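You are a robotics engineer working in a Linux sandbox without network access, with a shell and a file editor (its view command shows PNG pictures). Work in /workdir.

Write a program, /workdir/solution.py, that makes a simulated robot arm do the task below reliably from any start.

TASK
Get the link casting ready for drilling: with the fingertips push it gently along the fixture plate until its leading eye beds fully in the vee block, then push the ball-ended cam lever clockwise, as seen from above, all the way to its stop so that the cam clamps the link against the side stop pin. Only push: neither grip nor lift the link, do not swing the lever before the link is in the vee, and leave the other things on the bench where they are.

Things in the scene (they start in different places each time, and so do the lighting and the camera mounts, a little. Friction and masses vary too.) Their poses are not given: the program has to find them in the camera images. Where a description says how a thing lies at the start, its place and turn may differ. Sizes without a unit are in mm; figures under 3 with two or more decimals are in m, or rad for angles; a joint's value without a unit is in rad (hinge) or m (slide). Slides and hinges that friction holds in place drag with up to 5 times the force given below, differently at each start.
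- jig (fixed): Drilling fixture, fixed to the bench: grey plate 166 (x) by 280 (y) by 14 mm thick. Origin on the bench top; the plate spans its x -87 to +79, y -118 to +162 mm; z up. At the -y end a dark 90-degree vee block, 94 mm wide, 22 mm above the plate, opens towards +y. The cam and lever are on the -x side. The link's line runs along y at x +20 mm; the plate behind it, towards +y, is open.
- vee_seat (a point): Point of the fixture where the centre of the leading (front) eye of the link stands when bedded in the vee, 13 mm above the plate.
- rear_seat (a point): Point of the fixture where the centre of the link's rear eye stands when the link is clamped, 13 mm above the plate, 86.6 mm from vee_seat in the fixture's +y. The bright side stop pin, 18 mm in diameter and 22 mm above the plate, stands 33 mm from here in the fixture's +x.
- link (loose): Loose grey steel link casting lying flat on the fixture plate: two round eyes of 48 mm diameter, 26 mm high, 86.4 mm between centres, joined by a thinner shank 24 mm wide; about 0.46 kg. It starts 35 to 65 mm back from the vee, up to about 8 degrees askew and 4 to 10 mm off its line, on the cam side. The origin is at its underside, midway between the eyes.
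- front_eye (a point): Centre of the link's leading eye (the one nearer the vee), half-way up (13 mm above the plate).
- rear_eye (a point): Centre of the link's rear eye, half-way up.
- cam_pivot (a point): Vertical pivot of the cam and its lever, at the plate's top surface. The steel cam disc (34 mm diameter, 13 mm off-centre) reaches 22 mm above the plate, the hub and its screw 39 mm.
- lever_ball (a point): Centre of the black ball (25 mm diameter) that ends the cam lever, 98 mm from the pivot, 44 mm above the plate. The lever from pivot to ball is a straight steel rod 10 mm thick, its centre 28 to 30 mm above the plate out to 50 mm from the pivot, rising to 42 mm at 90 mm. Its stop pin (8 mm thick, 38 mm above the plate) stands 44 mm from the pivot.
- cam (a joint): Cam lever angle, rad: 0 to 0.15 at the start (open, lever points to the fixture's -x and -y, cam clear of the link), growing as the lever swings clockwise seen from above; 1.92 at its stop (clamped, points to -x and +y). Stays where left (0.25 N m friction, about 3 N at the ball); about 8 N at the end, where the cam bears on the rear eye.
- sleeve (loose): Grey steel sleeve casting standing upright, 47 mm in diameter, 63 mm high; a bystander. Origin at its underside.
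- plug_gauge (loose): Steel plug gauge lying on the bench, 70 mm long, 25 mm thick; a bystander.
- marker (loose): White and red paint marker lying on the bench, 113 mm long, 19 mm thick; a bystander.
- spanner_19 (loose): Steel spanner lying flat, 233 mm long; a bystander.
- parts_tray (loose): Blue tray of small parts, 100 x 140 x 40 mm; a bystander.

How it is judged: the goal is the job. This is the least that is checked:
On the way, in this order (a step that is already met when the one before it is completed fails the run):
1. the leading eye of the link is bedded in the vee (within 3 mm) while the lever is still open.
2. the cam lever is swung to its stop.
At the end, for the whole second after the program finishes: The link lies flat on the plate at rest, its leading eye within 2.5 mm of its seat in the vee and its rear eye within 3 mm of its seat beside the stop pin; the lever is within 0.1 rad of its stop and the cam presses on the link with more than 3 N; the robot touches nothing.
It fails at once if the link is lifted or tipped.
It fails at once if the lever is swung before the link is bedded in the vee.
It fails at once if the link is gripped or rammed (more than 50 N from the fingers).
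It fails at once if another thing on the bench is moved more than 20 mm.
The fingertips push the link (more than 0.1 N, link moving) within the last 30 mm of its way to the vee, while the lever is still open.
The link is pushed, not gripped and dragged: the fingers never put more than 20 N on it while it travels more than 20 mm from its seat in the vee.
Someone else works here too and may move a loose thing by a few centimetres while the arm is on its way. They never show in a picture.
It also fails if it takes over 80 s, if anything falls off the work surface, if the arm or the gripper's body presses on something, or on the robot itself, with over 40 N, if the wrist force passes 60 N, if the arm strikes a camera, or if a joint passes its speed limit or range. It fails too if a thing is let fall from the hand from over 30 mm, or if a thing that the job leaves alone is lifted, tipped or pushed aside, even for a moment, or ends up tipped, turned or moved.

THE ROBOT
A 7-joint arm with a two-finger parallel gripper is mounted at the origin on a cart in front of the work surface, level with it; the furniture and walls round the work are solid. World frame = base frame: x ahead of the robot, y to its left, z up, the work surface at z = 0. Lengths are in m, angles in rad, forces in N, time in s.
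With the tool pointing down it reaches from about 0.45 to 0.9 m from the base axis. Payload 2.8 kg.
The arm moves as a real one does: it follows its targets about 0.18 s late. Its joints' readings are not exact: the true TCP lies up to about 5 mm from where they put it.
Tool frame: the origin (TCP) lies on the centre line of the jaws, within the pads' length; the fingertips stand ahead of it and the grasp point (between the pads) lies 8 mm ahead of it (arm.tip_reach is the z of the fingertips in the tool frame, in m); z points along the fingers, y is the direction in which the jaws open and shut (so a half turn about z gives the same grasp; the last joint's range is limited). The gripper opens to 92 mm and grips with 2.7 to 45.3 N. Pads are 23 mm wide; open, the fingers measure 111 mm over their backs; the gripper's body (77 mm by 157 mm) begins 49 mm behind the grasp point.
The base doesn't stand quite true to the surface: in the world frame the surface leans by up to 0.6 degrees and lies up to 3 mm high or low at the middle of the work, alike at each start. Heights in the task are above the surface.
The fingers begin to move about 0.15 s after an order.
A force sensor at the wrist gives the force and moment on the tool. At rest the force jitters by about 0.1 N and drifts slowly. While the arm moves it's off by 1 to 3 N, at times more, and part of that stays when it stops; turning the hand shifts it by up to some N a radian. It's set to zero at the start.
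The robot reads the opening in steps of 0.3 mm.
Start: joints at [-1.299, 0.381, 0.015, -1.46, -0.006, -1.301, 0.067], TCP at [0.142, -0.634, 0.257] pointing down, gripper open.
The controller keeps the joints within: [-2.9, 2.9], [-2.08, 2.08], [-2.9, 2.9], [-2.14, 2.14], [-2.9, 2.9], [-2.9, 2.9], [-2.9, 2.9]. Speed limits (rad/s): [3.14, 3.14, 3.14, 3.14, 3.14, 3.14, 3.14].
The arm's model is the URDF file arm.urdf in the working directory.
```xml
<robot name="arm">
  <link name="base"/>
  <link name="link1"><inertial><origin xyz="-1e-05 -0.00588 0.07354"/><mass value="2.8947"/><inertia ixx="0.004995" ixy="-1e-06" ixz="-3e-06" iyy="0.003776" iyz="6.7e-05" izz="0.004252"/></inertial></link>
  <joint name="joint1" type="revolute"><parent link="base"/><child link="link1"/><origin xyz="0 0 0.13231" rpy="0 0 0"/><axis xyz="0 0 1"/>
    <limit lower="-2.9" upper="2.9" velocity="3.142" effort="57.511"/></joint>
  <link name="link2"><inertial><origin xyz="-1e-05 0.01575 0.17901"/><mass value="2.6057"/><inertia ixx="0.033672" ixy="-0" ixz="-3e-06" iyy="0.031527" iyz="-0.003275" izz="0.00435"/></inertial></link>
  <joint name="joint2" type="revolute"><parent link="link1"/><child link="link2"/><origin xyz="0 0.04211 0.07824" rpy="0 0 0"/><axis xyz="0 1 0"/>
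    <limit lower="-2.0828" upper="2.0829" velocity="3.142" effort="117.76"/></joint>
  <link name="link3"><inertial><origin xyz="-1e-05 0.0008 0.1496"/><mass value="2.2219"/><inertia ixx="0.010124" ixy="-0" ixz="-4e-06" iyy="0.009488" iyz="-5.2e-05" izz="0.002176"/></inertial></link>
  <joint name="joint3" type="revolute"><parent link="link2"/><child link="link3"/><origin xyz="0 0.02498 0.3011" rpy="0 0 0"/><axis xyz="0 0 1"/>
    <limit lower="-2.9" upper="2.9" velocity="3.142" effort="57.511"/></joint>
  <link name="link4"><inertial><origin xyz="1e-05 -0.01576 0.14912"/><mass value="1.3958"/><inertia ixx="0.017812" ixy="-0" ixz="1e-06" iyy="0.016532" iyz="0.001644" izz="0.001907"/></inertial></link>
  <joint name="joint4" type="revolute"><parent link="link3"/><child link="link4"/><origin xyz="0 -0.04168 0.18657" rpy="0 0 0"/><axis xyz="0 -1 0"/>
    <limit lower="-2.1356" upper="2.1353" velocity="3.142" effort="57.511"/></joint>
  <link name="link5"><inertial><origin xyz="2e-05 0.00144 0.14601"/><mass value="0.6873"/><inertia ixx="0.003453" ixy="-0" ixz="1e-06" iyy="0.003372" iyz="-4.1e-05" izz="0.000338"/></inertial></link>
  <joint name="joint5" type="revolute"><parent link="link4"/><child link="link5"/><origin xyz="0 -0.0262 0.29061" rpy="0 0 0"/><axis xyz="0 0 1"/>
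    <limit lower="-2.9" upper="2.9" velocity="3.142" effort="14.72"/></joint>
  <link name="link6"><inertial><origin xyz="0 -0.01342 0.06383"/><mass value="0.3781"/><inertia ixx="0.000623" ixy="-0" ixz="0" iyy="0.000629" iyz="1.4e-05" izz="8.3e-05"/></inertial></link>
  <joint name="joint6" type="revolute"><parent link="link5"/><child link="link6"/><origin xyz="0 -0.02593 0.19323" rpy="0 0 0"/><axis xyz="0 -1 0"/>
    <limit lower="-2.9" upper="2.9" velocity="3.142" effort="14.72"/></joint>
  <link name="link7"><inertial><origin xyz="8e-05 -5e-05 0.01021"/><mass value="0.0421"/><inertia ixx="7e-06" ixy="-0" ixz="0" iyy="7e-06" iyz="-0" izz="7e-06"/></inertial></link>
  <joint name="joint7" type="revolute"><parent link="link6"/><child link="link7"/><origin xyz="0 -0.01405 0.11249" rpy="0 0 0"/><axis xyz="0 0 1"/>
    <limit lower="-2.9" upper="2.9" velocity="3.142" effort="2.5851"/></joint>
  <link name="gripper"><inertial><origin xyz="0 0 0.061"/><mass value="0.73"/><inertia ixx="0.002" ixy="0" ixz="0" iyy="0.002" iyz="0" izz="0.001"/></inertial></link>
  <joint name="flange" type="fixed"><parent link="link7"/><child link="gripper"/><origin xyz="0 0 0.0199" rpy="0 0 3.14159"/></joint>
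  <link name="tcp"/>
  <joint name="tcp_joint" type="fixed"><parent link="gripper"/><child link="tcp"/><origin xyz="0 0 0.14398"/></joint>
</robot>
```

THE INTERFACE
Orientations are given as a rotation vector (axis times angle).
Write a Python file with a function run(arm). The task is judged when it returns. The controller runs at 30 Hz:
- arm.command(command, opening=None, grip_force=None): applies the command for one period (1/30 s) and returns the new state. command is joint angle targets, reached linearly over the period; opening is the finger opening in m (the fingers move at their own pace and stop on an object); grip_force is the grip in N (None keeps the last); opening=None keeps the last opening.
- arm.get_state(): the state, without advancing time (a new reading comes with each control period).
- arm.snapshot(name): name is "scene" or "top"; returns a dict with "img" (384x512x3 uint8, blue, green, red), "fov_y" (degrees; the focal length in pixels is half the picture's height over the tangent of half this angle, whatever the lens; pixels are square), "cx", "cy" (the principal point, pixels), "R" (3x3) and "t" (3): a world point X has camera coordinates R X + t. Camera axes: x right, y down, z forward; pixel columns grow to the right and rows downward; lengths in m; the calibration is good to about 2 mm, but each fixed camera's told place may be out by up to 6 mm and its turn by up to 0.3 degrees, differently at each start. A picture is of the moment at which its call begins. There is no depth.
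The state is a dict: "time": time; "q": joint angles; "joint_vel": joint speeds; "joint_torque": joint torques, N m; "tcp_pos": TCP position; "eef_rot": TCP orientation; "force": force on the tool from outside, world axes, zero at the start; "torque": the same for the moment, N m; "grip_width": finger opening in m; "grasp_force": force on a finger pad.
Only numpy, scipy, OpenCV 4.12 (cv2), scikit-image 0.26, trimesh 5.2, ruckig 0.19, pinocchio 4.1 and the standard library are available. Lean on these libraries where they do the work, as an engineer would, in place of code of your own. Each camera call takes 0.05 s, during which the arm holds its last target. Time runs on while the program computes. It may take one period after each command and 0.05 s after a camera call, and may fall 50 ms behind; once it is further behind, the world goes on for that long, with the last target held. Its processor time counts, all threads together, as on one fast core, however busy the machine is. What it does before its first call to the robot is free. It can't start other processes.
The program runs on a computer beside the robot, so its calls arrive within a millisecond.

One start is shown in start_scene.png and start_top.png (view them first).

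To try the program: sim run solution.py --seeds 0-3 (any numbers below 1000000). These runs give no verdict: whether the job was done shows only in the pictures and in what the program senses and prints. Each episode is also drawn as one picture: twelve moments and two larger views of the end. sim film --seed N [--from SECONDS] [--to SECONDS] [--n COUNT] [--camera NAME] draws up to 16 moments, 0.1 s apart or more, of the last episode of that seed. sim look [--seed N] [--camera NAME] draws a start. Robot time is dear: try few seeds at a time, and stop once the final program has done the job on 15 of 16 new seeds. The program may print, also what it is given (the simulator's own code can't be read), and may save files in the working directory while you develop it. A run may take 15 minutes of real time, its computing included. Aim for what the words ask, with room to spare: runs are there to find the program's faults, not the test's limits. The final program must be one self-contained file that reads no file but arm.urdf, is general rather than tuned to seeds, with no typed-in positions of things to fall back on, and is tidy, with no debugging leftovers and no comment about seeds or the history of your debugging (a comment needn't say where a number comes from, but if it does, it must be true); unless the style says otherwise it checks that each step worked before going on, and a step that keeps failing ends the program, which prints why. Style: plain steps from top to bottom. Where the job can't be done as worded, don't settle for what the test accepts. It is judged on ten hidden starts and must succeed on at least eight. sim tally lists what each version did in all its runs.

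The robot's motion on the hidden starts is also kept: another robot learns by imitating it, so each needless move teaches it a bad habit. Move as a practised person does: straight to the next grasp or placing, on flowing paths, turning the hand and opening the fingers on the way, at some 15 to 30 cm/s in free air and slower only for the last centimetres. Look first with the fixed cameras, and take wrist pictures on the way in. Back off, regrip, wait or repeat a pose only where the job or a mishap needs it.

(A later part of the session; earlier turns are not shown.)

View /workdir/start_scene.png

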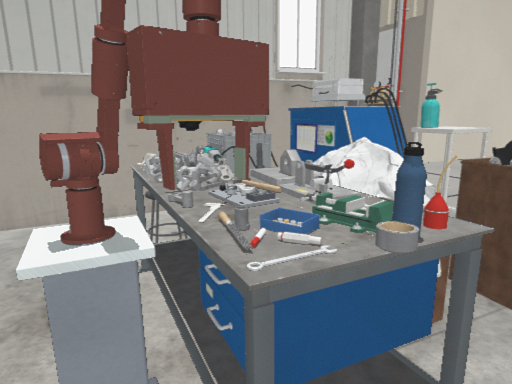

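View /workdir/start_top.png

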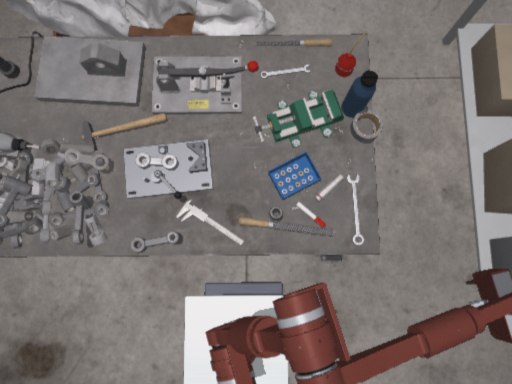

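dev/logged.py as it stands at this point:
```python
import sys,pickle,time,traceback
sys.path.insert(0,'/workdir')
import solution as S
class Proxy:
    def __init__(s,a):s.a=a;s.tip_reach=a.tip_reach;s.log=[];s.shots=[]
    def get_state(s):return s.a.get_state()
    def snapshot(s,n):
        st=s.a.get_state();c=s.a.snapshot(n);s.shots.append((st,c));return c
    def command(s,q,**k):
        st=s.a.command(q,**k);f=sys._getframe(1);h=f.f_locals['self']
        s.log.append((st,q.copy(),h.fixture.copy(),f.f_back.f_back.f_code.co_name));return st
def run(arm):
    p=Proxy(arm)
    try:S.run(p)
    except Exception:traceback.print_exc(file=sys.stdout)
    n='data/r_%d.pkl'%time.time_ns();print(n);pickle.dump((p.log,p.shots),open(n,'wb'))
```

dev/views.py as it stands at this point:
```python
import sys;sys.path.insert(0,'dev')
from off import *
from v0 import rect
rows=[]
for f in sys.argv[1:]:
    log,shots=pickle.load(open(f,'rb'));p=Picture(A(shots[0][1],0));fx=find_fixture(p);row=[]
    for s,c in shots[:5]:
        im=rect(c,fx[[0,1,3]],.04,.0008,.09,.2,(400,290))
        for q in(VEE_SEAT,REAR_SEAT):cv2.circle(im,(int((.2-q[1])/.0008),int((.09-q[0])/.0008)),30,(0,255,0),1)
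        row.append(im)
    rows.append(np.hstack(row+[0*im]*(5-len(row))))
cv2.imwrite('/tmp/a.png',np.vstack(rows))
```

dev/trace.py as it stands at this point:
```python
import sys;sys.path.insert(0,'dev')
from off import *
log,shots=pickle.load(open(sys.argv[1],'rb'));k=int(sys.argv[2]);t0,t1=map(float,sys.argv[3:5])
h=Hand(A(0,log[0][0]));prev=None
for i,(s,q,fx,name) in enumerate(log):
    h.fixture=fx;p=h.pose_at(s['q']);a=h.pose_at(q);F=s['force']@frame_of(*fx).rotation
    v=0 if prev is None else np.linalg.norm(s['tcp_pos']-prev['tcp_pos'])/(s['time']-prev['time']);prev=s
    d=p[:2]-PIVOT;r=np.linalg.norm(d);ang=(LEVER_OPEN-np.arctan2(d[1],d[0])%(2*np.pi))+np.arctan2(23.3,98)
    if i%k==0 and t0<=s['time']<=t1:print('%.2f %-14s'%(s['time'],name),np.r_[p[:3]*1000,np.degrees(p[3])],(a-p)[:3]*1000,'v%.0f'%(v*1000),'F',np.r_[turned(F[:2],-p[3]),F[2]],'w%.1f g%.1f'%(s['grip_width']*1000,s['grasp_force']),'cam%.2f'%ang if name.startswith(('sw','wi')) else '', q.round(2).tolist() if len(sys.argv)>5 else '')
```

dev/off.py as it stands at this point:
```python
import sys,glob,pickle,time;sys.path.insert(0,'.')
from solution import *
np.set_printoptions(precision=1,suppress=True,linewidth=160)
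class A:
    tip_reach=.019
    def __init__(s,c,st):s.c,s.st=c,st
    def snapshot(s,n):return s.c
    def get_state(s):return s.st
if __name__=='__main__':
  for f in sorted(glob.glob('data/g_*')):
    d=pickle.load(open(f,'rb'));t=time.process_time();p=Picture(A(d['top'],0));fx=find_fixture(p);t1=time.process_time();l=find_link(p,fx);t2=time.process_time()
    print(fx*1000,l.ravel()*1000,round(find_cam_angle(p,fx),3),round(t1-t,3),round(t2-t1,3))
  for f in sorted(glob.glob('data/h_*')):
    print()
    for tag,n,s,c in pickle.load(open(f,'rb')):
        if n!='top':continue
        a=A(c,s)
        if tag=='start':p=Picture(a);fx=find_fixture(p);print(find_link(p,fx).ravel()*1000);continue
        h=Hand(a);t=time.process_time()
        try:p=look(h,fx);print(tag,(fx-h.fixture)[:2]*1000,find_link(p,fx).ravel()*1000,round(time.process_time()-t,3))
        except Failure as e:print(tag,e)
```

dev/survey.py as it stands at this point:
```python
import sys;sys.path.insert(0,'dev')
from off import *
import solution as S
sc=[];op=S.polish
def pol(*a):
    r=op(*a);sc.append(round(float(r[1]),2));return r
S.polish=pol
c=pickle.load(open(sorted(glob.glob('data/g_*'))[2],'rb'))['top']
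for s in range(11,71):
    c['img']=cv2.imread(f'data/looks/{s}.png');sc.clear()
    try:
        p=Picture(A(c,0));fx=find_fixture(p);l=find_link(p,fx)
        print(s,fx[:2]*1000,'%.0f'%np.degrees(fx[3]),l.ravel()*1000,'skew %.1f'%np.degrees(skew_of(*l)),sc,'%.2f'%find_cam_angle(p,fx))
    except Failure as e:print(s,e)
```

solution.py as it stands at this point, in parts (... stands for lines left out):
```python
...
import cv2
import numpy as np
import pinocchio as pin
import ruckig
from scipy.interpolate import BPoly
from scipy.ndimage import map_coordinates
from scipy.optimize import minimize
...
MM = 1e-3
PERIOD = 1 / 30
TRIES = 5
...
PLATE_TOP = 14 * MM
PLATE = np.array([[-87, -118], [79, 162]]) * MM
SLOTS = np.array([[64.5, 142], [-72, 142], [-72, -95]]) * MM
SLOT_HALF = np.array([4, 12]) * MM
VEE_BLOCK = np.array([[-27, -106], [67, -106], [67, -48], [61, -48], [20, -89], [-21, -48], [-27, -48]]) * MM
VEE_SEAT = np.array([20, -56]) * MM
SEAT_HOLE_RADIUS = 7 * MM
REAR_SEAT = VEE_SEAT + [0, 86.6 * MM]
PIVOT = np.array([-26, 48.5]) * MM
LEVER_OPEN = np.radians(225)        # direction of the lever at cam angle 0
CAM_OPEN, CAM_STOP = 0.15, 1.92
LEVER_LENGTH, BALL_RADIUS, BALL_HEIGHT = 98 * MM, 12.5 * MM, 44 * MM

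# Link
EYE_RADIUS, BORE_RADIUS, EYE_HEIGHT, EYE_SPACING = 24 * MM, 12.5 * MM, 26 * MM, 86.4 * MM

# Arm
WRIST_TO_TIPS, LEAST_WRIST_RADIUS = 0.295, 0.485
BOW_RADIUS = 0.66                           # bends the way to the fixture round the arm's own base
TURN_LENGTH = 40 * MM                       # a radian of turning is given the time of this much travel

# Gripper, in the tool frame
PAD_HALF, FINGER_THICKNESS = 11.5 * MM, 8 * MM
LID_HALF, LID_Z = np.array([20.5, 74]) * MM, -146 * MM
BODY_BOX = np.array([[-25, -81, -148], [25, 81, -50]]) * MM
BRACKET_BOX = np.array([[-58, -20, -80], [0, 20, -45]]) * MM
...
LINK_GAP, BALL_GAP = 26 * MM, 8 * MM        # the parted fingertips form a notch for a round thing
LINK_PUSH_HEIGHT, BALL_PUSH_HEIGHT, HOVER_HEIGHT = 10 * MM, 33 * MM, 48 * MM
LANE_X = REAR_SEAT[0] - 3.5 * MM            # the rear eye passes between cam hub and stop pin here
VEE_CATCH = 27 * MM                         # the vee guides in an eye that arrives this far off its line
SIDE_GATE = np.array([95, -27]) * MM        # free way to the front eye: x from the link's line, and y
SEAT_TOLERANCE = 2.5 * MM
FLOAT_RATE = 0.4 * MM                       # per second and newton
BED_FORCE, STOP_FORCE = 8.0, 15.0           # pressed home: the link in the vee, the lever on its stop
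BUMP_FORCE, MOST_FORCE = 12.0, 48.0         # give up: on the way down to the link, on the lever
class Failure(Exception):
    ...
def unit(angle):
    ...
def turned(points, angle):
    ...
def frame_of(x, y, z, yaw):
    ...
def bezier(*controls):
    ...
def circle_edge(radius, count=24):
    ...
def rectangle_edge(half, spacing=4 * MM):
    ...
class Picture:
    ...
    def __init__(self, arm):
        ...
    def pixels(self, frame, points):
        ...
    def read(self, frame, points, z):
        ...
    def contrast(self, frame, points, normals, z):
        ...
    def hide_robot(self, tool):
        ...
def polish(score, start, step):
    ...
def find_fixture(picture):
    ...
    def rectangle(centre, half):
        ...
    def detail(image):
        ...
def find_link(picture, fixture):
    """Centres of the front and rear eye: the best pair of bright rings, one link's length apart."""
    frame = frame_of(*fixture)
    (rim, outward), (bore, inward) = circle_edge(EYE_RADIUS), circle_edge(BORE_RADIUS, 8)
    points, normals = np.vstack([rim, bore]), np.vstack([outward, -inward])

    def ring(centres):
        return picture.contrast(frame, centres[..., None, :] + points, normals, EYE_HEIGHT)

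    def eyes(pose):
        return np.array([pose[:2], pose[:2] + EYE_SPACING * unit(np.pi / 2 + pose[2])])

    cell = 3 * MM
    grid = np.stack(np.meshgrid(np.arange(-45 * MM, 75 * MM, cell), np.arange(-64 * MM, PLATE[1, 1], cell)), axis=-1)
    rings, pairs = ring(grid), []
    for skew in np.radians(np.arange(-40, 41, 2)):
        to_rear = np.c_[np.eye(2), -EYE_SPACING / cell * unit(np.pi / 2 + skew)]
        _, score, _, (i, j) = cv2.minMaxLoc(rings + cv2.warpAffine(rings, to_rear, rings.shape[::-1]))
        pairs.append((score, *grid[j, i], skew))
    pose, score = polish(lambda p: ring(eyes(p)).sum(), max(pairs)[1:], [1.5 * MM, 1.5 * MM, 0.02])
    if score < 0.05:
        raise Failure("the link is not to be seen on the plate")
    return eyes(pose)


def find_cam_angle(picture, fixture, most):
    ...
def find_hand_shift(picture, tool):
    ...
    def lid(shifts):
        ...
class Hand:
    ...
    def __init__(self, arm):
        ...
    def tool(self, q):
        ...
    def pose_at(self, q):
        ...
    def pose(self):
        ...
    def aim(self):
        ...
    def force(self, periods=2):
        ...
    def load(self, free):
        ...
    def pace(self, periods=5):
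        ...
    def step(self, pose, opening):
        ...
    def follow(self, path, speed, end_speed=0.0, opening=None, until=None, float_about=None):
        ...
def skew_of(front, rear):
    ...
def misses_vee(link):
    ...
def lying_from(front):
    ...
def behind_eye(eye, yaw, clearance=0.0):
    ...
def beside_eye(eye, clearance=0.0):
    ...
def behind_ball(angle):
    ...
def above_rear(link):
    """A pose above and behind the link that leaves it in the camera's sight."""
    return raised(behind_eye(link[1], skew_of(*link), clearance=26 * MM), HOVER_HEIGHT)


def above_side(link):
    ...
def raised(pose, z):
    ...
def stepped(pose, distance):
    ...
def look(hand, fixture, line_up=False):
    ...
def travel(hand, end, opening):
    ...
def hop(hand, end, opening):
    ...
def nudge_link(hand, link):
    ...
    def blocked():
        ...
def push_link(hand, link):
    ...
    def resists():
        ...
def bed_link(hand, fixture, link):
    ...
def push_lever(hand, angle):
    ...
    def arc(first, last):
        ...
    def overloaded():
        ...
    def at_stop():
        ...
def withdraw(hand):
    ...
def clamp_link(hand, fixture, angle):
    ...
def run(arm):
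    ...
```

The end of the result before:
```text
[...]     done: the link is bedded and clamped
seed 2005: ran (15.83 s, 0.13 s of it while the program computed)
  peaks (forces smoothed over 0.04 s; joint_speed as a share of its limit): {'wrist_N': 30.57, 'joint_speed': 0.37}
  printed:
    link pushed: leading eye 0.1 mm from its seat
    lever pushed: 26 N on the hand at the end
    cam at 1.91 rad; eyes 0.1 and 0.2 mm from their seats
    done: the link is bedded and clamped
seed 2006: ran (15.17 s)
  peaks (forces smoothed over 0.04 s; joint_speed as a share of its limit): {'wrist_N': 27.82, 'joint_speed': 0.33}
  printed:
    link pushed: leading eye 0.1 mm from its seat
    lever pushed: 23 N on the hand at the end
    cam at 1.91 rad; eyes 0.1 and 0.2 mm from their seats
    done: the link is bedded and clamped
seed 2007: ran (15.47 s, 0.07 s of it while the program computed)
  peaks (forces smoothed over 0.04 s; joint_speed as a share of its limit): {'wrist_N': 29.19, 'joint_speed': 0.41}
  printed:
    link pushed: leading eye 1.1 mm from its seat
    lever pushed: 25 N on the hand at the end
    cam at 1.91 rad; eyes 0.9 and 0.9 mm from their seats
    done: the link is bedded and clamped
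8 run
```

```bash
cd /workdir; sim run dev/logged.py --seeds 2000; f=$(ls data/r_* | tail -1); python3 dev/views.py $f; python3 dev/trace.py $f 3 3.5 12.5; python3 - $f <<'E'
import sys;sys.path.insert(0,'dev')
from off import *
log,sh=pickle.load(open(sys.argv[1],'rb'));p=Picture(A(sh[0][1],0));fx=find_fixture(p);print(fx*1000,find_link(p,fx).ravel()*1000);h=Hand(A(0,sh[0][0]));h.fixture=fx
for s,c in sh[1:-1]:
    h.arm=A(c,s);p=look(h,fx,True);print(round(s['time'],2),(fx-h.fixture)[:2]*1000,find_link(p,fx).ravel()*1000)
E
```

View /tmp/a.png

```text
seed 2000: ran (22.88 s)
  peaks (forces smoothed over 0.04 s; joint_speed as a share of its limit): {'wrist_N': 31.91, 'joint_speed': 0.43}
  printed:
    link nudged sideways to point into the vee
    link pushed: leading eye 76.1 mm from its seat
    link pushed: leading eye 1.5 mm from its seat
    lever pushed: 27 N on the hand at the end
    cam at 1.92 rad; eyes 0.8 and 0.8 mm from their seats
    done: the link is bedded and clamped
    data/r_1799217595861487124.pkl
seed 2000 drawn, picture: /workdir/pics/film_57_2000.png
1 run
3.63 nudge_link     [-52.2 -14.9  63.1 -11.5] [ 0.1  0.4 -7.5] v63 F [ 0.7  1.3 -0.1] w0.6 g0.0  
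3.73 nudge_link     [-52.  -14.4  58.7  -9.7] [-0.2 -0.5 -7.1] v40 F [ 0.2  0.8 -0.5] w0.6 g0.0  
3.83 nudge_link     [-52.1 -14.5  54.8  -5.6] [-0.3 -0.9 -7.5] v40 F [-0.3  0.2  0.6] w0.6 g0.0  
3.93 nudge_link     [-52.5 -14.6  50.7  -0.9] [-0.2 -1.2 -7.9] v42 F [ 0.8  0.1 -0.7] w0.6 g0.0  
4.03 nudge_link     [-53.  -14.7  46.4   3.9] [ 0.2 -1.4 -8.4] v44 F [ 0.3 -0.2 -0. ] w0.6 g0.0  
4.13 nudge_link     [-53.7 -14.8  41.8   8.5] [ 0.7 -1.6 -8.7] v47 F [ 1.1 -0.7 -0.4] w0.6 g0.0  
4.23 nudge_link     [-54.2 -14.9  37.   12.4] [ 1.2 -1.6 -9. ] v49 F [0.2 0.1 0.6] w0.6 g0.0  
4.33 nudge_link     [-54.3 -15.2  32.   15.9] [ 1.2 -1.6 -9.3] v51 F [-0.5  0.5 -0.1] w0.6 g0.0  
4.43 nudge_link     [-54.3 -15.4  26.9  18.9] [ 1.3 -1.6 -9.5] v52 F [ 0.8  0.7 -0.5] w0.6 g0.0  
4.53 nudge_link     [-54.4 -15.5  21.6  21.3] [ 1.7 -1.3 -9.7] v53 F [ 1.   0.3 -0. ] w0.6 g0.0  
4.63 nudge_link     [-54.  -15.5  16.3  23.1] [ 5.6  0.6 -6.3] v54 F [-0.  -0.9  0. ] w0.6 g0.0  
4.73 nudge_link     [-53.1 -15.3  11.4  24. ] [ 9.2  2.5 -1.4] v44 F [ 0.4  0.2 -0.1] w0.6 g0.0  
4.83 nudge_link     [-49.2 -14.6   9.7  24.3] [9.9 3.8 0.3] v55 F [ 0.8 -0.3  0.6] w0.6 g0.0  
4.93 nudge_link     [-43.7 -13.9   9.6  24.2] [9.  5.2 0.4] v57 F [-0.1 -0.1  0.4] w0.6 g0.4  
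5.03 nudge_link     [-38.7 -13.4   9.6  24.1] [8.4 6.8 0.4] v49 F [-1.1  0.6 -0.9] w0.6 g0.5  
5.13 nudge_link     [-33.8 -10.    9.7  24.2] [8.1 5.5 0.3] v58 F [ 0.   0.2 -0.7] w0.6 g0.3  
5.23 nudge_link     [-29.2  -7.3   9.7  24.3] [8.  4.9 0.3] v53 F [-0.8 -0.2 -0.8] w0.6 g0.3  
5.33 nudge_link     [-24.5  -4.6   9.8  24.4] [7.9 4.1 0.2] v53 F [ 0.1  0.3 -0. ] w0.6 g0.3  
5.43 nudge_link     [-19.9  -2.    9.9  24.4] [6.7 3.2 0.1] v51 F [ 0.3 -0.4  0.3] w0.6 g0.3  
5.53 nudge_link     [-15.9   0.1   9.9  24.5] [3.3 1.3 0.1] v40 F [ 0.6 -0.1  0.1] w0.6 g0.3  
5.63 nudge_link     [-13.8   1.2  10.   24.5] [ 0.6 -0.   0. ] v17 F [ 0.3 -0.3 -0.2] w0.6 g0.3  
5.73 nudge_link     [-13.4   1.4  10.   24.5] [-3.2 -1.8  0. ] v1 F [-0.1 -0.2 -0.3] w0.6 g0.2  
5.83 hop            [-13.7   1.4   9.8  24.5] [-4.4 -2.5  3.7] v10 F [0.9 0.1 0. ] w0.6 g0.0  
5.93 hop            [-15.8   1.4  11.1  24.6] [-2.2 -2.4 10.3] v37 F [ 0.5 -0.4  0.4] w0.6 g0.0  
6.03 hop            [-17.4   2.   16.3  24.7] [-0.5 -2.3 18.3] v67 F [0.5 0.5 0.4] w0.6 g0.0  
6.13 hop            [-19.8   1.7  25.2  24.7] [ 2.9  2.9 25.7] v111 F [-0.   0.8 -1.3] w0.6 g0.0  
6.23 hop            [-18.4   1.3  39.3  24. ] [ 4.4 16.3 23. ] v155 F [ 0.4 -0.8 -0.1] w0.6 g0.0  
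6.33 hop            [-15.3   5.6  53.4  22.3] [ 4.9 28.7 14. ] v151 F [ 0.6 -0.6 -0.4] w0.6 g0.0  
6.43 hop            [-12.1  19.7  62.3  20.3] [ 5.4 31.8  7.2] v190 F [ 0.2 -1.8  0.2] w12.6 g0.0  
6.53 hop            [-8.8 38.7 68.7 18.3] [ 5.8 30.2  1.2] v205 F [1.7 0.2 0.9] w24.4 g0.0  
6.63 hop            [-5.  55.3 71.5 15.7] [ 5.8 31.  -2.1] v170 F [ 0.8 -0.4  1. ] w25.9 g0.0  
6.73 hop            [-1.4 72.7 72.1 12.9] [ 6.  31.  -4.2] v181 F [-0.4 -0.6  1. ] w25.9 g0.0  
6.83 hop            [ 2.3 90.2 71.4 10.3] [ 6.  30.7 -5.9] v177 F [1.  0.9 0.4] w26.1 g0.0  
6.93 hop            [  6.1 107.6  69.8   7.6] [ 5.9 30.  -7.9] v178 F [-0.4 -0.4  0.4] w26.1 g0.0  
7.03 hop            [  9.7 124.6  67.1   5.1] [ 5.  25.9 -9.9] v173 F [-0.2 -0.3  0.8] w26.1 g0.0  
7.13 hop            [ 13.1 139.7  63.1   2.8] [  3.1  17.5 -10.9] v150 F [ 1.3  1.8 -0.3] w26.1 g0.0  
7.23 hop            [ 16.  150.6  58.5   1.3] [  0.5   8.1 -10.5] v100 F [ 2.2  0.9 -0.6] w26.1 g0.0  
7.38 push_link      [ 17.6 156.7  51.9   0.4] [-4.2  0.9 -5.3] v41 F [0.2 0.4 0.1] w26.1 g0.0  
7.48 push_link      [ 17.3 157.8  50.2   1. ] [-10.6  -1.8  -6. ] v19 F [ 1.1 -0.3  1.8] w26.1 g0.0  
7.58 push_link      [ 12.2 156.7  45.5   2.9] [-12.6  -2.5  -4. ] v81 F [ 1.1  0.7 -0.4] w26.1 g0.0  
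7.68 push_link      [  5.8 155.2  42.4   5.4] [-13.4  -2.7  -3.6] v72 F [-0.9  0.   0.3] w26.1 g0.0  
7.78 push_link      [ -1.  153.5  39.8   8.2] [-13.6  -2.8  -3.7] v77 F [ 0.1 -0.7 -0.3] w26.1 g0.0  
7.88 push_link      [ -8.1 151.7  37.1  11.1] [-13.6  -2.9  -3.9] v79 F [ 0.9  0.2 -0.1] w26.1 g0.0  
7.98 push_link      [-15.3 149.9  34.4  14.1] [-13.4  -2.9  -4.1] v79 F [ 0.9 -0.3  0.1] w26.1 g0.0  
8.08 push_link      [-22.5 148.   31.5  17. ] [-13.2  -2.9  -4.4] v80 F [ 0.1  0.2 -0.1] w26.1 g0.0  
8.18 push_link      [-29.6 146.   28.6  20. ] [-12.8  -3.   -4.7] v80 F [-1.3 -0.5 -1. ] w26.1 g0.0  
8.28 push_link      [-36.7 144.   25.4  23. ] [-12.3  -3.3  -5.2] v80 F [0.9 0.4 0.3] w26.1 g0.0  
8.38 push_link      [-43.5 141.7  22.   25.9] [-11.3  -4.1  -5.9] v80 F [ 0.8  0.5 -0.4] w26.1 g0.0  
8.48 push_link      [-50.1 138.9  18.2  28.7] [-7.3 -6.9 -6.7] v80 F [ 0.8 -0.1 -0.3] w26.1 g0.0  
8.58 push_link      [-54.8 135.7  14.1  31.3] [ 0.1 -9.4 -4. ] v67 F [ 0.9 -0.1 -0.6] w26.1 g0.0  
8.68 push_link      [-55.3 130.9  11.5  32.6] [ 3.  -8.1 -1.5] v52 F [-0.1 -0.5 -0.3] w26.1 g0.0  
8.78 push_link      [-53.5 126.4  10.9  33.1] [ 3.3 -7.  -0.9] v48 F [0.7 0.1 0.2] w26.1 g0.0  
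8.88 push_link      [-51.7 122.2  10.9  33.2] [ 5.  -4.6 -0.9] v44 F [ 0.6 -0.2  0.3] w26.1 g0.0  
8.98 push_link      [-50.  118.8  10.3  33.2] [ 7.  -2.7 -0.3] v39 F [ 0.2  0.3 -0.5] w26.1 g0.0  
9.08 push_link      [-46.4 116.8  10.2  33.1] [ 7.  -2.2 -0.2] v43 F [ 0.9 -0.   0.4] w26.1 g0.0  
9.18 push_link      [-42.4 115.3  10.2  32.9] [ 6.7 -2.4 -0.2] v41 F [0.4 0.7 0.5] w26.1 g0.0  
9.28 push_link      [-38.6 113.9  10.1  32.7] [ 6.4 -2.7 -0.1] v40 F [0.  0.1 0.2] w26.1 g0.0  
9.38 push_link      [-34.9 112.3  10.   32.3] [ 6.3 -2.9  0. ] v40 F [ 0.3  0.1 -0.1] w26.1 g0.0  
9.48 push_link      [-32.5 111.1   9.9  31.6] [ 7.3 -3.6  0.1] v7 F [-3.3  4.3  3.4] w26.1 g2.3  
9.58 bed_link       [-32.1 111.2   9.5  31.1] [ 7.9 -4.1  0.5] v7 F [-7.   9.2  8.5] w26.1 g5.2  
9.68 bed_link       [-31.5 111.4   8.9  30.7] [ 4.9 -2.4  1. ] v11 F [-9.4 10.2  7.2] w26.1 g4.2  
9.78 bed_link       [-31.4 111.5   8.8  30.6] [-0.1  1.8  1. ] v1 F [-7.4  8.3  6.8] w26.1 g4.3  
9.88 bed_link       [-29.5 113.1   8.7  30.9] [-6.5  4.   1. ] v35 F [ 0.8 -0.5 -0.1] w26.1 g0.1  
10.03 hop            [-32.6 116.1   9.1  31.2] [-3.4  1.   6.4] v50 F [ 0.3 -0.2 -0.6] w26.1 g0.0  
10.13 hop            [-34.9 116.3  12.   31.3] [-1.1  0.9 13.3] v45 F [ 0.   0.6 -0.4] w26.1 g0.0  
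10.23 hop            [-36.2 116.1  18.5  31.3] [ 0.8  1.6 22.2] v77 F [ 0.6 -0.5 -1.2] w26.1 g0.0  
10.33 hop            [-37.2 115.9  30.   31.1] [ 5.3  4.7 28. ] v137 F [ 1.5 -0.3 -0.8] w26.1 g0.0  
10.43 hop            [-34.3 118.1  46.   30. ] [12.5 11.5 22.5] v171 F [ 1.5  0.  -0.3] w26.1 g0.0  
10.53 hop            [-27.3 123.8  59.9  26.1] [18.5 17.2  9.8] v166 F [ 1.3 -0.   0.4] w26.1 g0.0  
10.63 hop            [-16.3 133.2  68.7  19.9] [20.1 18.8 -2.6] v164 F [ 1.3 -0.4 -0.7] w26.1 g0.0  
10.73 hop            [ -4.6 143.6  69.8  12.8] [ 17.7  16.5 -10.3] v157 F [ 0.2  1.  -0.2] w26.1 g0.0  
10.83 hop            [  6.7 153.4  65.9   6.2] [ 10.2  10.1 -13.3] v154 F [-0.1  0.8  0.1] w26.1 g0.0  
10.93 hop            [ 13.6 159.7  60.    2. ] [  4.    4.3 -12. ] v91 F [1.1 1.9 0.7] w26.1 g0.0  
11.08 push_link      [ 17.  163.5  52.5  -0.5] [ 2.4  0.5 -8.6] v42 F [0.1 0.4 1. ] w26.1 g0.0  
11.18 push_link      [ 18.5 164.2  48.5  -1.4] [  4.   -0.8 -10.9] v46 F [ 0.7 -0.3  0.7] w26.1 g0.0  
11.28 push_link      [ 19.8 164.3  42.8  -2.3] [  5.8  -1.8 -12.3] v64 F [ 1.4 -0.3  0.8] w26.1 g0.0  
11.38 push_link      [ 22.5 163.7  35.8  -3.4] [  5.7  -2.5 -12.6] v79 F [1.6 0.5 0.1] w26.1 g0.0  
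11.48 push_link      [ 25.6 162.6  28.4  -4.5] [  4.5  -4.1 -12.2] v81 F [ 0.3  0.8 -0.1] w26.1 g0.0  
11.58 push_link      [ 28.4 160.5  21.2  -5.5] [ 2.  -7.9 -9.9] v79 F [0.7 0.7 0.1] w26.1 g0.0  
11.68 push_link      [ 31.5 156.8  16.3  -6.2] [ -1.7 -10.4  -6.2] v66 F [ 1.  -0.2 -1.1] w26.1 g0.0  
11.78 push_link      [ 32.2 151.2  13.1  -6.6] [-2.9 -8.9 -3.1] v69 F [1.5 0.8 0.6] w26.1 g0.0  
11.88 push_link      [ 30.6 145.6  10.4  -6.7] [-1.7 -7.2 -0.4] v61 F [ 0.1  1.  -0.6] w26.1 g0.0  
11.98 push_link      [ 29.  140.7   8.4  -6.7] [-1.3 -6.2  1.6] v50 F [0.2 0.8 0.8] w26.1 g0.0  
12.08 push_link      [ 28.1 136.8   8.4  -6.7] [-1.6 -6.1  1.6] v35 F [-0.5  1.2  0.2] w26.1 g0.7  
12.18 push_link      [ 27.9 133.7   8.9  -6.4] [-2.5 -6.8  1.1] v45 F [ 1.3  1.  -0.3] w26.1 g0.4  
12.28 push_link      [ 26.5 129.8   9.3  -6.3] [-2.2 -6.8  0.7] v41 F [ 1.   1.4 -0.5] w26.1 g0.3  
12.38 push_link      [ 25.3 125.8   9.7  -6.1] [-1.9 -6.7  0.3] v41 F [ 0.6  1.5 -0.2] w26.1 g0.3  
12.48 push_link      [ 24.3 121.8   9.9  -5.8] [-1.8 -6.6  0.1] v41 F [ 0.7  1.3 -0.3] w26.1 g0.3  
[605.   72.   14.    3.9] [-17.8  -0.9  14.6  79.2]
3.52 [1.3 2.9] [ 16.  -54.   21.8  32.2]
7.23 [2.4 2.8] [ 14.8  20.  -32.5  92.3]
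9.88 [1.6 3.4] [14.8 20.  50.3 98.7]
10.93 [2.2 3.3] [ 15.1  20.4  25.1 106.2]
15.22 [2.2 2.6] [ 18.7 -56.6  16.2  29.8]
```

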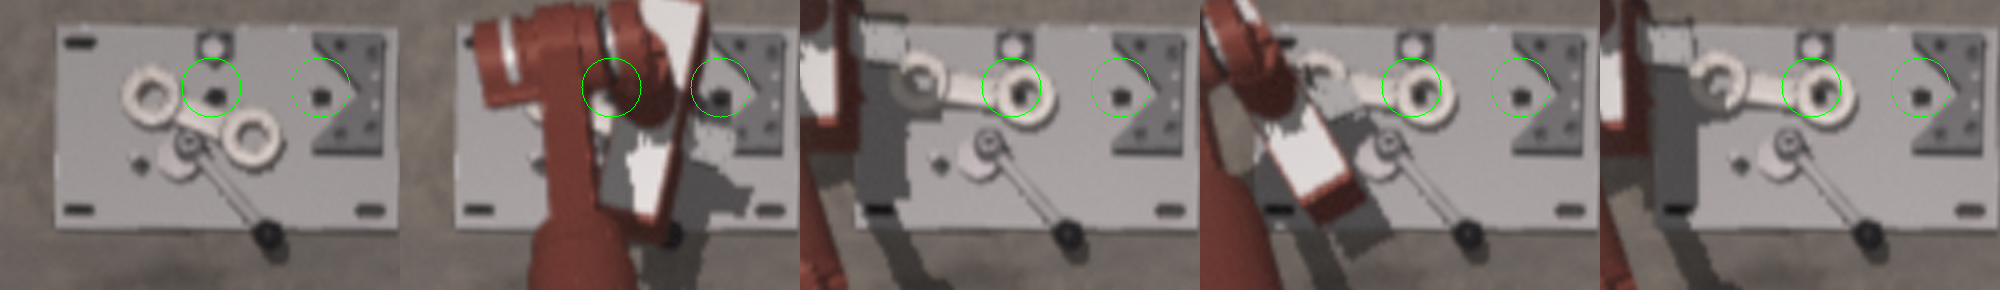

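```bash
cd /workdir; cat > dev/ev3.py <<'E'
import sys;sys.path.insert(0,'dev')
from off import *
np.set_printoptions(precision=2,linewidth=200)
def con(p,frame,points,normals,z,mode):
    a,b=p.read(frame,np.stack([points-2.2*MM*normals,points+2.2*MM*normals]),z)
    d=a-b if mode==0 else np.log(a/b)
    if mode>1:k=[.2,.12][mode-2];d=k*np.tanh(d/k)
    return np.nan_to_num(d).mean(-1)
(rim, outward), (bore, inward) = circle_edge(EYE_RADIUS), circle_edge(BORE_RADIUS, 8)
P,N=np.vstack([rim,bore]),np.vstack([outward,-inward]);cell=.003
grid = np.stack(np.meshgrid(np.arange(-45 * MM, 75 * MM, cell), np.arange(-64 * MM, PLATE[1, 1], cell)), axis=-1)
def shank(p,fr,front,sk,z,hw,m):
    ys=np.linspace(.028,.058,8);pts=np.array([[s*hw,y] for s in(-1,1) for y in ys]);n=np.sign(pts)*[1,0]
    return con(p,fr,front+turned(pts,sk),turned(n,sk),z,m)
C=[];S=[]
for f in sorted(glob.glob('data/r_*'))[2:]:
    log,sh=pickle.load(open(f,'rb'));p=Picture(A(sh[0][1],0));fx=find_fixture(p);l0=find_link(p,fx);S.append((p,frame_of(*fx),l0))
    h=Hand(A(0,sh[0][0]));h.fixture=fx
    for s,c in sh[1:]:
        nxt=[x[3] for x in log if x[0]['time']>s['time']][:1]
        if nxt!=['push_link']:continue
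        h.arm=A(c,s);p=look(h,fx,True);l=find_link(p,fx)
        if l[1,0]<-.02:l=np.array([[15,20.4],[25,106]])*MM
        C.append((f[-10:-4],p,frame_of(*fx),l))
print([[round(np.mean([shank(p,fr,l[0],skew_of(*l),z,hw,0) for p,fr,l in S]),3) for hw in(.010,.011,.012,.013)] for z in(.012,.016,.02,.024)])
for m in range(4):
  for w in(0,.5,1):
    o=[]
    for n,p,fr,l in C:
        r=con(p,fr,grid[...,None,:]+P,N,EYE_HEIGHT,m);best=oth=1e-3
        for sk in np.radians(np.arange(-40,41,2)):
            u=EYE_SPACING*unit(np.pi/2+sk);t=r+cv2.warpAffine(r,np.c_[np.eye(2),-u/cell],r.shape[::-1]);_,sc,_,(i,j)=cv2.minMaxLoc(t);g=grid[j,i]
            sc+=w*shank(p,fr,g,sk,.02,.012,m)
            if max(np.linalg.norm(g-l[0]),np.linalg.norm(g+u-l[1]))>.008:oth=max(oth,sc)
            else:best=max(best,sc)
        o.append(oth/best)
    print(m,w,len(o),np.sort(o)[-6:],np.mean(o).round(2))
E
python3 dev/ev3.py
```

```text
[[np.float32(0.152), np.float32(0.146), np.float32(0.12), np.float32(0.082)], [np.float32(0.162), np.float32(0.168), np.float32(0.15), np.float32(0.112)], [np.float32(0.155), np.float32(0.17), np.float32(0.164), np.float32(0.134)], [np.float32(0.137), np.float32(0.155), np.float32(0.158), np.float32(0.142)]]
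0 0 32 [0.91 0.92 0.92 0.92 0.95 1.05] 0.81
0 0.5 32 [0.7  0.7  0.71 0.71 0.73 0.8 ] 0.64
0 1 32 [0.63 0.64 0.64 0.66 0.67 0.68] 0.56
1 0 32 [0.88 0.88 0.9  0.9  0.94 1.06] 0.8
1 0.5 32 [0.7  0.7  0.7  0.71 0.74 0.8 ] 0.63
1 1 32 [0.63 0.64 0.64 0.65 0.66 0.67] 0.56
2 0 32 [0.88 0.88 0.89 0.89 0.96 1.01] 0.8
2 0.5 32 [0.7  0.71 0.71 0.71 0.74 0.77] 0.64
2 1 32 [0.65 0.65 0.66 0.66 0.68 0.7 ] 0.57
3 0 32 [0.87 0.89 0.9  0.9  0.97 0.99] 0.81
3 0.5 32 [0.71 0.72 0.73 0.73 0.73 0.75] 0.64
3 1 32 [0.65 0.66 0.67 0.69 0.7  0.74] 0.58
```

```bash
cd /workdir; python3 - <<'E'
s=open('solution.py').read()
def rep(a,b):
    global s
    assert s.count(a)==1,a
    s=s.replace(a,b)
rep("26 * MM, 86.4 * MM\n","26 * MM, 86.4 * MM\nSHANK_HALF_WIDTH, SHANK_HEIGHT = 11.5 * MM, 20 * MM\n")
rep("the best pair of bright rings, one link's length apart.","the best pair of bright rings that a bright shank joins.")
rep('''    def eyes(pose):''','''    def shank(front, skew):
        sides = np.repeat([[-1.0, 0], [1, 0]], 8, axis=0)
        edges = SHANK_HALF_WIDTH * sides + np.tile(np.linspace([0, 28 * MM], [0, 58 * MM], 8), (2, 1))
        return picture.contrast(frame, front + turned(edges, skew), turned(sides, skew), SHANK_HEIGHT)

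    def eyes(pose):''')
rep("pairs.append((score, *grid[j, i], skew))","pairs.append((score + shank(grid[j, i], skew), *grid[j, i], skew))")
rep("clearance=26 * MM), HOVER","clearance=32 * MM), HOVER")
open('solution.py','w').write(s)
E
python3 dev/survey.py 2>&1 | head -3; sed -i 's/find_cam_angle(p,fx)/find_cam_angle(p,fx,.15)/' dev/survey.py; python3 dev/survey.py > /tmp/s2.txt; diff <(cut -d' ' -f1- data/survey.txt | grep -o 'skew [-0-9.]*') <(grep -o 'skew [-0-9.]*' /tmp/s2.txt) | head; sim run solution.py --seeds 2000,3000-3006 | grep -v drawn
```

```text
Traceback (most recent call last):
  File "/workdir/dev/survey.py", line 13, in <module>
    print(s,fx[:2]*1000,'%.0f'%np.degrees(fx[3]),l.ravel()*1000,'skew %.1f'%np.degrees(skew_of(*l)),sc,'%.2f'%find_cam_angle(p,fx))
6c6
< skew -3.4
---
> skew -3.5
29c29
< skew -4.0
---
> skew -4.1
45c45
< skew -7.6
seed 2000: ran (19.15 s)
  peaks (forces smoothed over 0.04 s; joint_speed as a share of its limit): {'wrist_N': 34.17, 'joint_speed': 0.37}
  printed:
    link nudged sideways to point into the vee
    link pushed: leading eye 1.4 mm from its seat
    lever pushed: 28 N on the hand at the end
    cam at 1.92 rad; eyes 1.1 and 0.8 mm from their seats
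    done: the link is bedded and clamped
seed 3000: ran (15.07 s, 0.11 s of it while the program computed)
  peaks (forces smoothed over 0.04 s; joint_speed as a share of its limit): {'wrist_N': 33.77, 'joint_speed': 0.42}
  printed:
    link pushed: leading eye 0.6 mm from its seat
    lever pushed: 27 N on the hand at the end
    cam at 1.92 rad; eyes 0.6 and 1.0 mm from their seats
    done: the link is bedded and clamped
seed 3001: ran (18.1 s, 0.12 s of it while the program computed)
  peaks (forces smoothed over 0.04 s; joint_speed as a share of its limit): {'wrist_N': 30.3, 'joint_speed': 0.34}
  printed:
    link nudged sideways to point into the vee
    link pushed: leading eye 1.0 mm from its seat
    lever pushed: 23 N on the hand at the end
    cam at 1.90 rad; eyes 0.9 and 0.3 mm from their seats
    done: the link is bedded and clamped
seed 3002: ran (15.35 s, 0.18 s of it while the program computed)
  peaks (forces smoothed over 0.04 s; joint_speed as a share of its limit): {'wrist_N': 24.18, 'joint_speed': 0.33}
  printed:
    link pushed: leading eye 1.2 mm from its seat
    lever pushed: 17 N on the hand at the end
    cam at 1.90 rad; eyes 1.1 and 0.8 mm from their seats
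    done: the link is bedded and clamped
seed 3003: ran (15.02 s, 0.06 s of it while the program computed)
  peaks (forces smoothed over 0.04 s; joint_speed as a share of its limit): {'wrist_N': 29.13, 'joint_speed': 0.42}
  printed:
    link pushed: leading eye 0.6 mm from its seat
    lever pushed: 25 N on the hand at the end
    cam at 1.91 rad; eyes 0.6 and 0.1 mm from their seats
    done: the link is bedded and clamped
seed 3004: ran (15.22 s, 0.26 s of it while the program computed)
  peaks (forces smoothed over 0.04 s; joint_speed as a share of its limit): {'wrist_N': 32.03, 'joint_speed': 0.34}
  printed:
    link pushed: leading eye 0.6 mm from its seat
    lever pushed: 26 N on the hand at the end
    cam at 1.92 rad; eyes 0.5 and 0.2 mm from their seats
    done: the link is bedded and clamped
seed 3005: ran (15.68 s, 0.15 s of it while the program computed)
  peaks (forces smoothed over 0.04 s; joint_speed as a share of its limit): {'wrist_N': 31.15, 'joint_speed': 0.4}
  printed:
    link pushed: leading eye 0.4 mm from its seat
    lever pushed: 28 N on the hand at the end
    cam at 1.92 rad; eyes 0.4 and 0.5 mm from their seats
    done: the link is bedded and clamped
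seed 3006: ran (15.89 s, 0.09 s of it while the program computed)
  peaks (forces smoothed over 0.04 s; joint_speed as a share of its limit): {'wrist_N': 28.32, 'joint_speed': 0.37}
  printed:
    link pushed: leading eye 1.1 mm from its seat
    lever pushed: 24 N on the hand at the end
    cam at 1.91 rad; eyes 0.9 and 0.8 mm from their seats
    done: the link is bedded and clamped
8 run
```

```bash
cd /workdir; paste <(grep -o 'skew [-0-9.]*' data/survey.txt) <(grep -o 'skew [-0-9.]*' /tmp/s2.txt) | awk '{d=$2-$4;if(d<0)d=-d;if(d>m)m=d}END{print NR,"max skew change",m}'; sim run solution.py --seeds 3007-3015 | grep -v drawn; sim tally solution.py | tail -30; python3 - <<'E'
import cv2,glob,numpy as np
ims=[cv2.resize(cv2.imread(sorted(glob.glob(f'pics/film_*_{s}.png'))[-1])[785:985,120:460],None,fx=1.45,fy=1.45,interpolation=cv2.INTER_CUBIC) for s in range(3000,3016)]
cv2.imwrite('/tmp/a.png',cv2.convertScaleAbs(np.vstack([np.hstack(ims[i:i+4]) for i in range(0,16,4)]),alpha=1.4))
E
awk 'length>120' solution.py; python3 -m pyflakes solution.py 2>/dev/null
```

View /tmp/a.png

```text
60 max skew change 0.1
seed 3007: ran (15.55 s, 0.15 s of it while the program computed)
  peaks (forces smoothed over 0.04 s; joint_speed as a share of its limit): {'wrist_N': 30.76, 'joint_speed': 0.37}
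  printed:
    link pushed: leading eye 0.8 mm from its seat
    lever pushed: 25 N on the hand at the end
    cam at 1.90 rad; eyes 0.7 and 0.7 mm from their seats
    done: the link is bedded and clamped
seed 3008: ran (14.98 s, 0.12 s of it while the program computed)
  peaks (forces smoothed over 0.04 s; joint_speed as a share of its limit): {'wrist_N': 22.99, 'joint_speed': 0.34}
  printed:
    link pushed: leading eye 0.9 mm from its seat
    lever pushed: 18 N on the hand at the end
    cam at 1.89 rad; eyes 0.8 and 0.7 mm from their seats
    done: the link is bedded and clamped
seed 3009: ran (15.25 s, 0.12 s of it while the program computed)
  peaks (forces smoothed over 0.04 s; joint_speed as a share of its limit): {'wrist_N': 26.07, 'joint_speed': 0.38}
  printed:
    link pushed: leading eye 0.1 mm from its seat
    lever pushed: 21 N on the hand at the end
    cam at 1.91 rad; eyes 0.1 and 0.2 mm from their seats
    done: the link is bedded and clamped
seed 3010: ran (15.0 s)
  peaks (forces smoothed over 0.04 s; joint_speed as a share of its limit): {'wrist_N': 25.5, 'joint_speed': 0.45}
  printed:
    link pushed: leading eye 0.9 mm from its seat
    lever pushed: 21 N on the hand at the end
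    cam at 1.92 rad; eyes 0.8 and 0.5 mm from their seats
    done: the link is bedded and clamped
seed 3011: ran (14.73 s)
  peaks (forces smoothed over 0.04 s; joint_speed as a share of its limit): {'wrist_N': 28.71, 'joint_speed': 0.43}
  printed:
    link pushed: leading eye 0.3 mm from its seat
    lever pushed: 23 N on the hand at the end
    cam at 1.92 rad; eyes 0.0 and 0.2 mm from their seats
    done: the link is bedded and clamped
seed 3012: ran (15.47 s)
  peaks (forces smoothed over 0.04 s; joint_speed as a share of its limit): {'wrist_N': 32.2, 'joint_speed': 0.46}
  printed:
    link pushed: leading eye 0.7 mm from its seat
    lever pushed: 25 N on the hand at the end
    cam at 1.91 rad; eyes 0.6 and 0.8 mm from their seats
    done: the link is bedded and clamped
seed 3013: ran (15.77 s)
  peaks (forces smoothed over 0.04 s; joint_speed as a share of its limit): {'wrist_N': 34.5, 'joint_speed': 0.4}
  printed:
    link pushed: leading eye 0.7 mm from its seat
    lever pushed: 30 N on the hand at the end
    cam at 1.92 rad; eyes 0.4 and 0.4 mm from their seats
    done: the link is bedded and clamped
seed 3014: ran (15.34 s, 0.11 s of it while the program computed)
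  peaks (forces smoothed over 0.04 s; joint_speed as a share of its limit): {'wrist_N': 30.06, 'joint_speed': 0.36}
  printed:
    link pushed: leading eye 0.7 mm from its seat
    lever pushed: 24 N on the hand at the end
    cam at 1.91 rad; eyes 0.8 and 0.8 mm from their seats
    done: the link is bedded and clamped
seed 3015: ran (18.9 s, 0.05 s of it while the program computed)
  peaks (forces smoothed over 0.04 s; joint_speed as a share of its limit): {'wrist_N': 31.0, 'joint_speed': 0.39}
  printed:
    link nudged sideways to point into the vee
    link pushed: leading eye 0.4 mm from its seat
    lever pushed: 25 N on the hand at the end
    cam at 1.91 rad; eyes 0.4 and 0.4 mm from their seats
    done: the link is bedded and clamped
9 run
version 1, dev/grab.py: 6 runs, on seeds 0-5; peak wrist force 0 N, highest fall 0 mm, largest shift of a thing to be left alone 0 mm
version 2, dev/hover.py: 3 runs, on seeds 0-2; peak wrist force 8 N, highest fall 0 mm, largest shift of a thing to be left alone 0 mm
version 3, dev/logged.py: 28 runs, on seeds 0-11,13,15,43,46,58,68-69,2000; peak wrist force 41 N, highest fall 2 mm, largest shift of a thing to be left alone 0 mm
version 4, dev/faults.py: 3 runs, on seeds 2-3,8; peak wrist force 30 N, highest fall 0 mm, largest shift of a thing to be left alone 0 mm
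version 5, solution.py: 8 runs, on seeds 1000-1007; peak wrist force 34 N, highest fall 0 mm, largest shift of a thing to be left alone 0 mm
version 6, dev/logged2.py: 1 runs, on seeds 1005; peak wrist force 32 N, highest fall 0 mm, largest shift of a thing to be left alone 0 mm
version 7, solution.py: 8 runs, on seeds 2000-2007; peak wrist force 33 N, highest fall 0 mm, largest shift of a thing to be left alone 0 mm
version 8, solution.py as it stands: 17 runs, on seeds 2000,3000-3015; peak wrist force 34 N, highest fall 0 mm, largest shift of a thing to be left alone 0 mm
```

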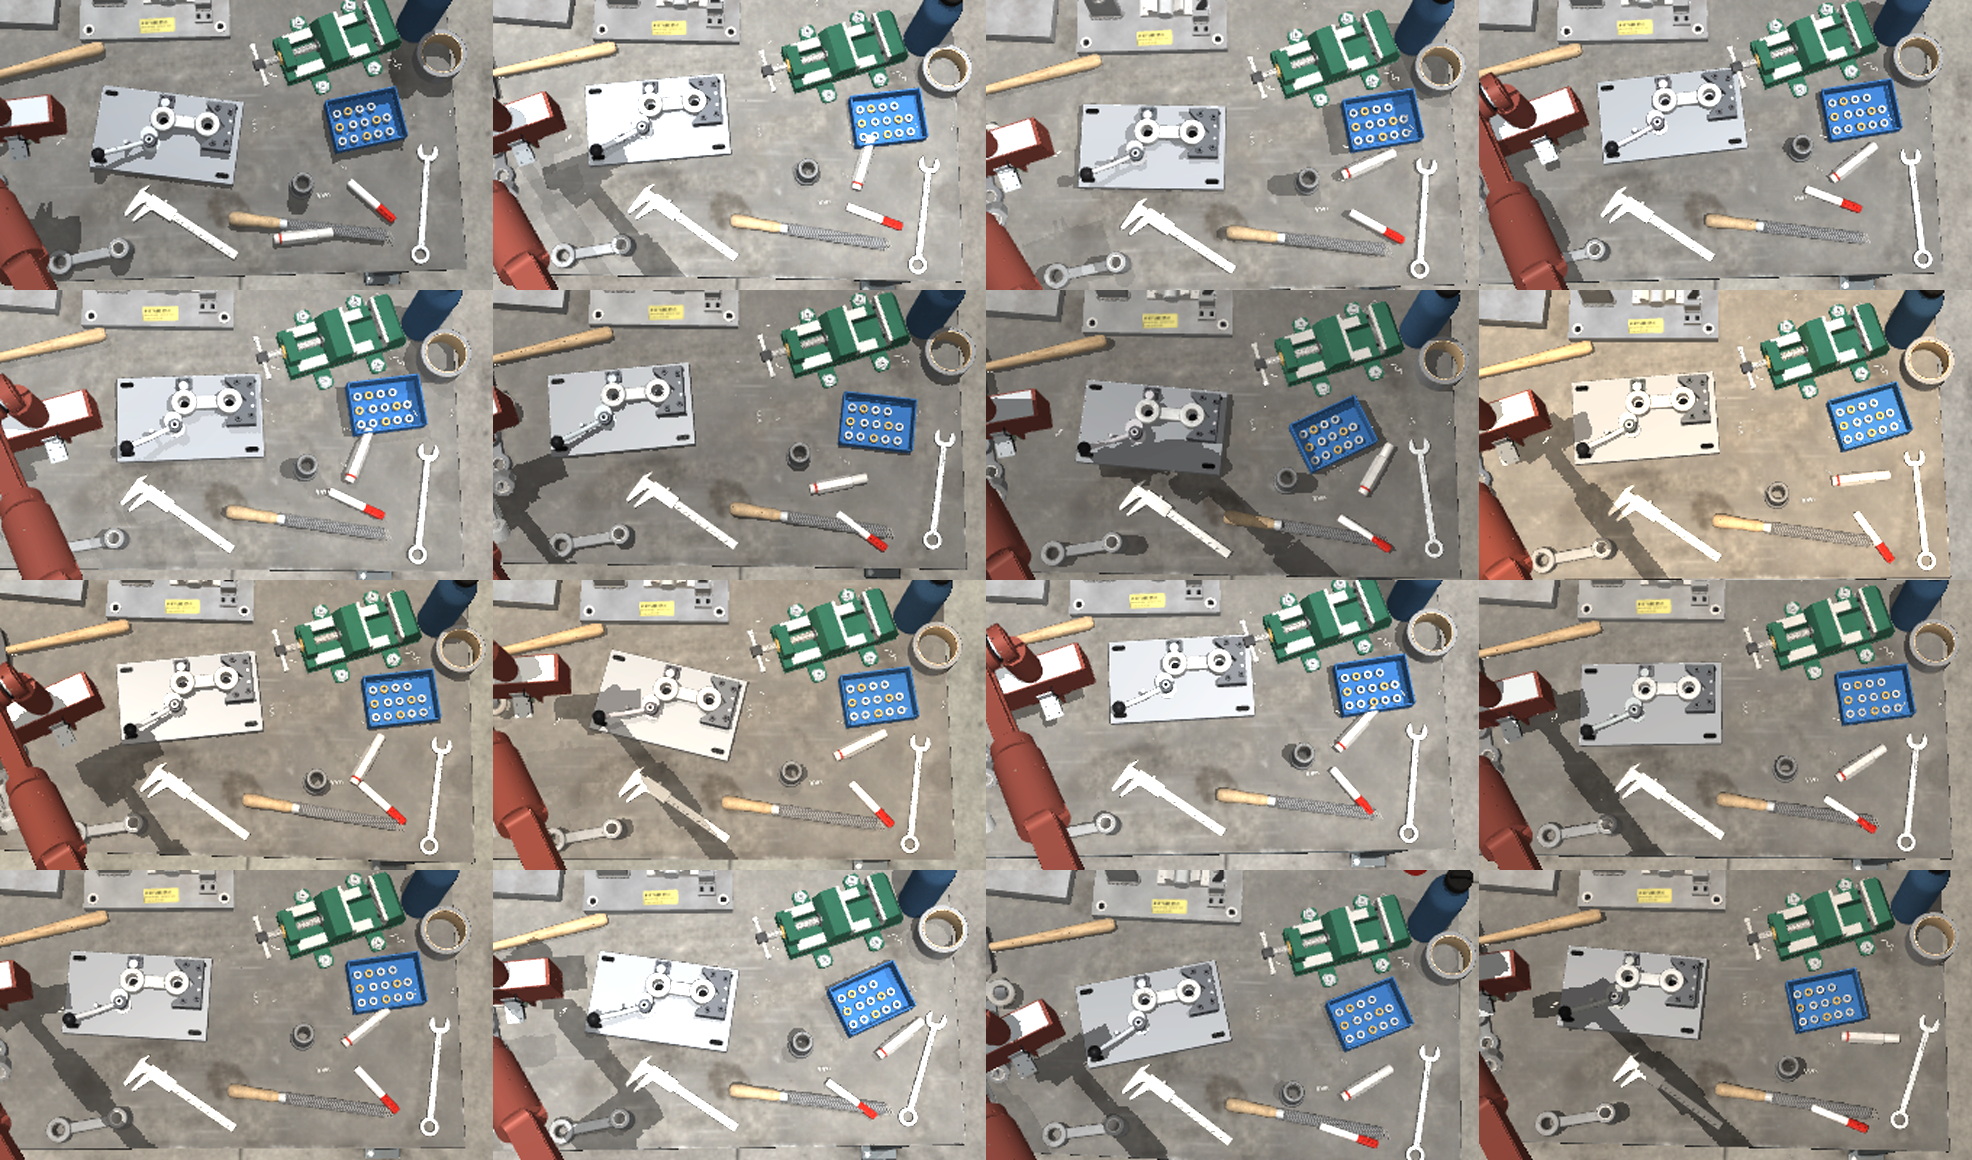

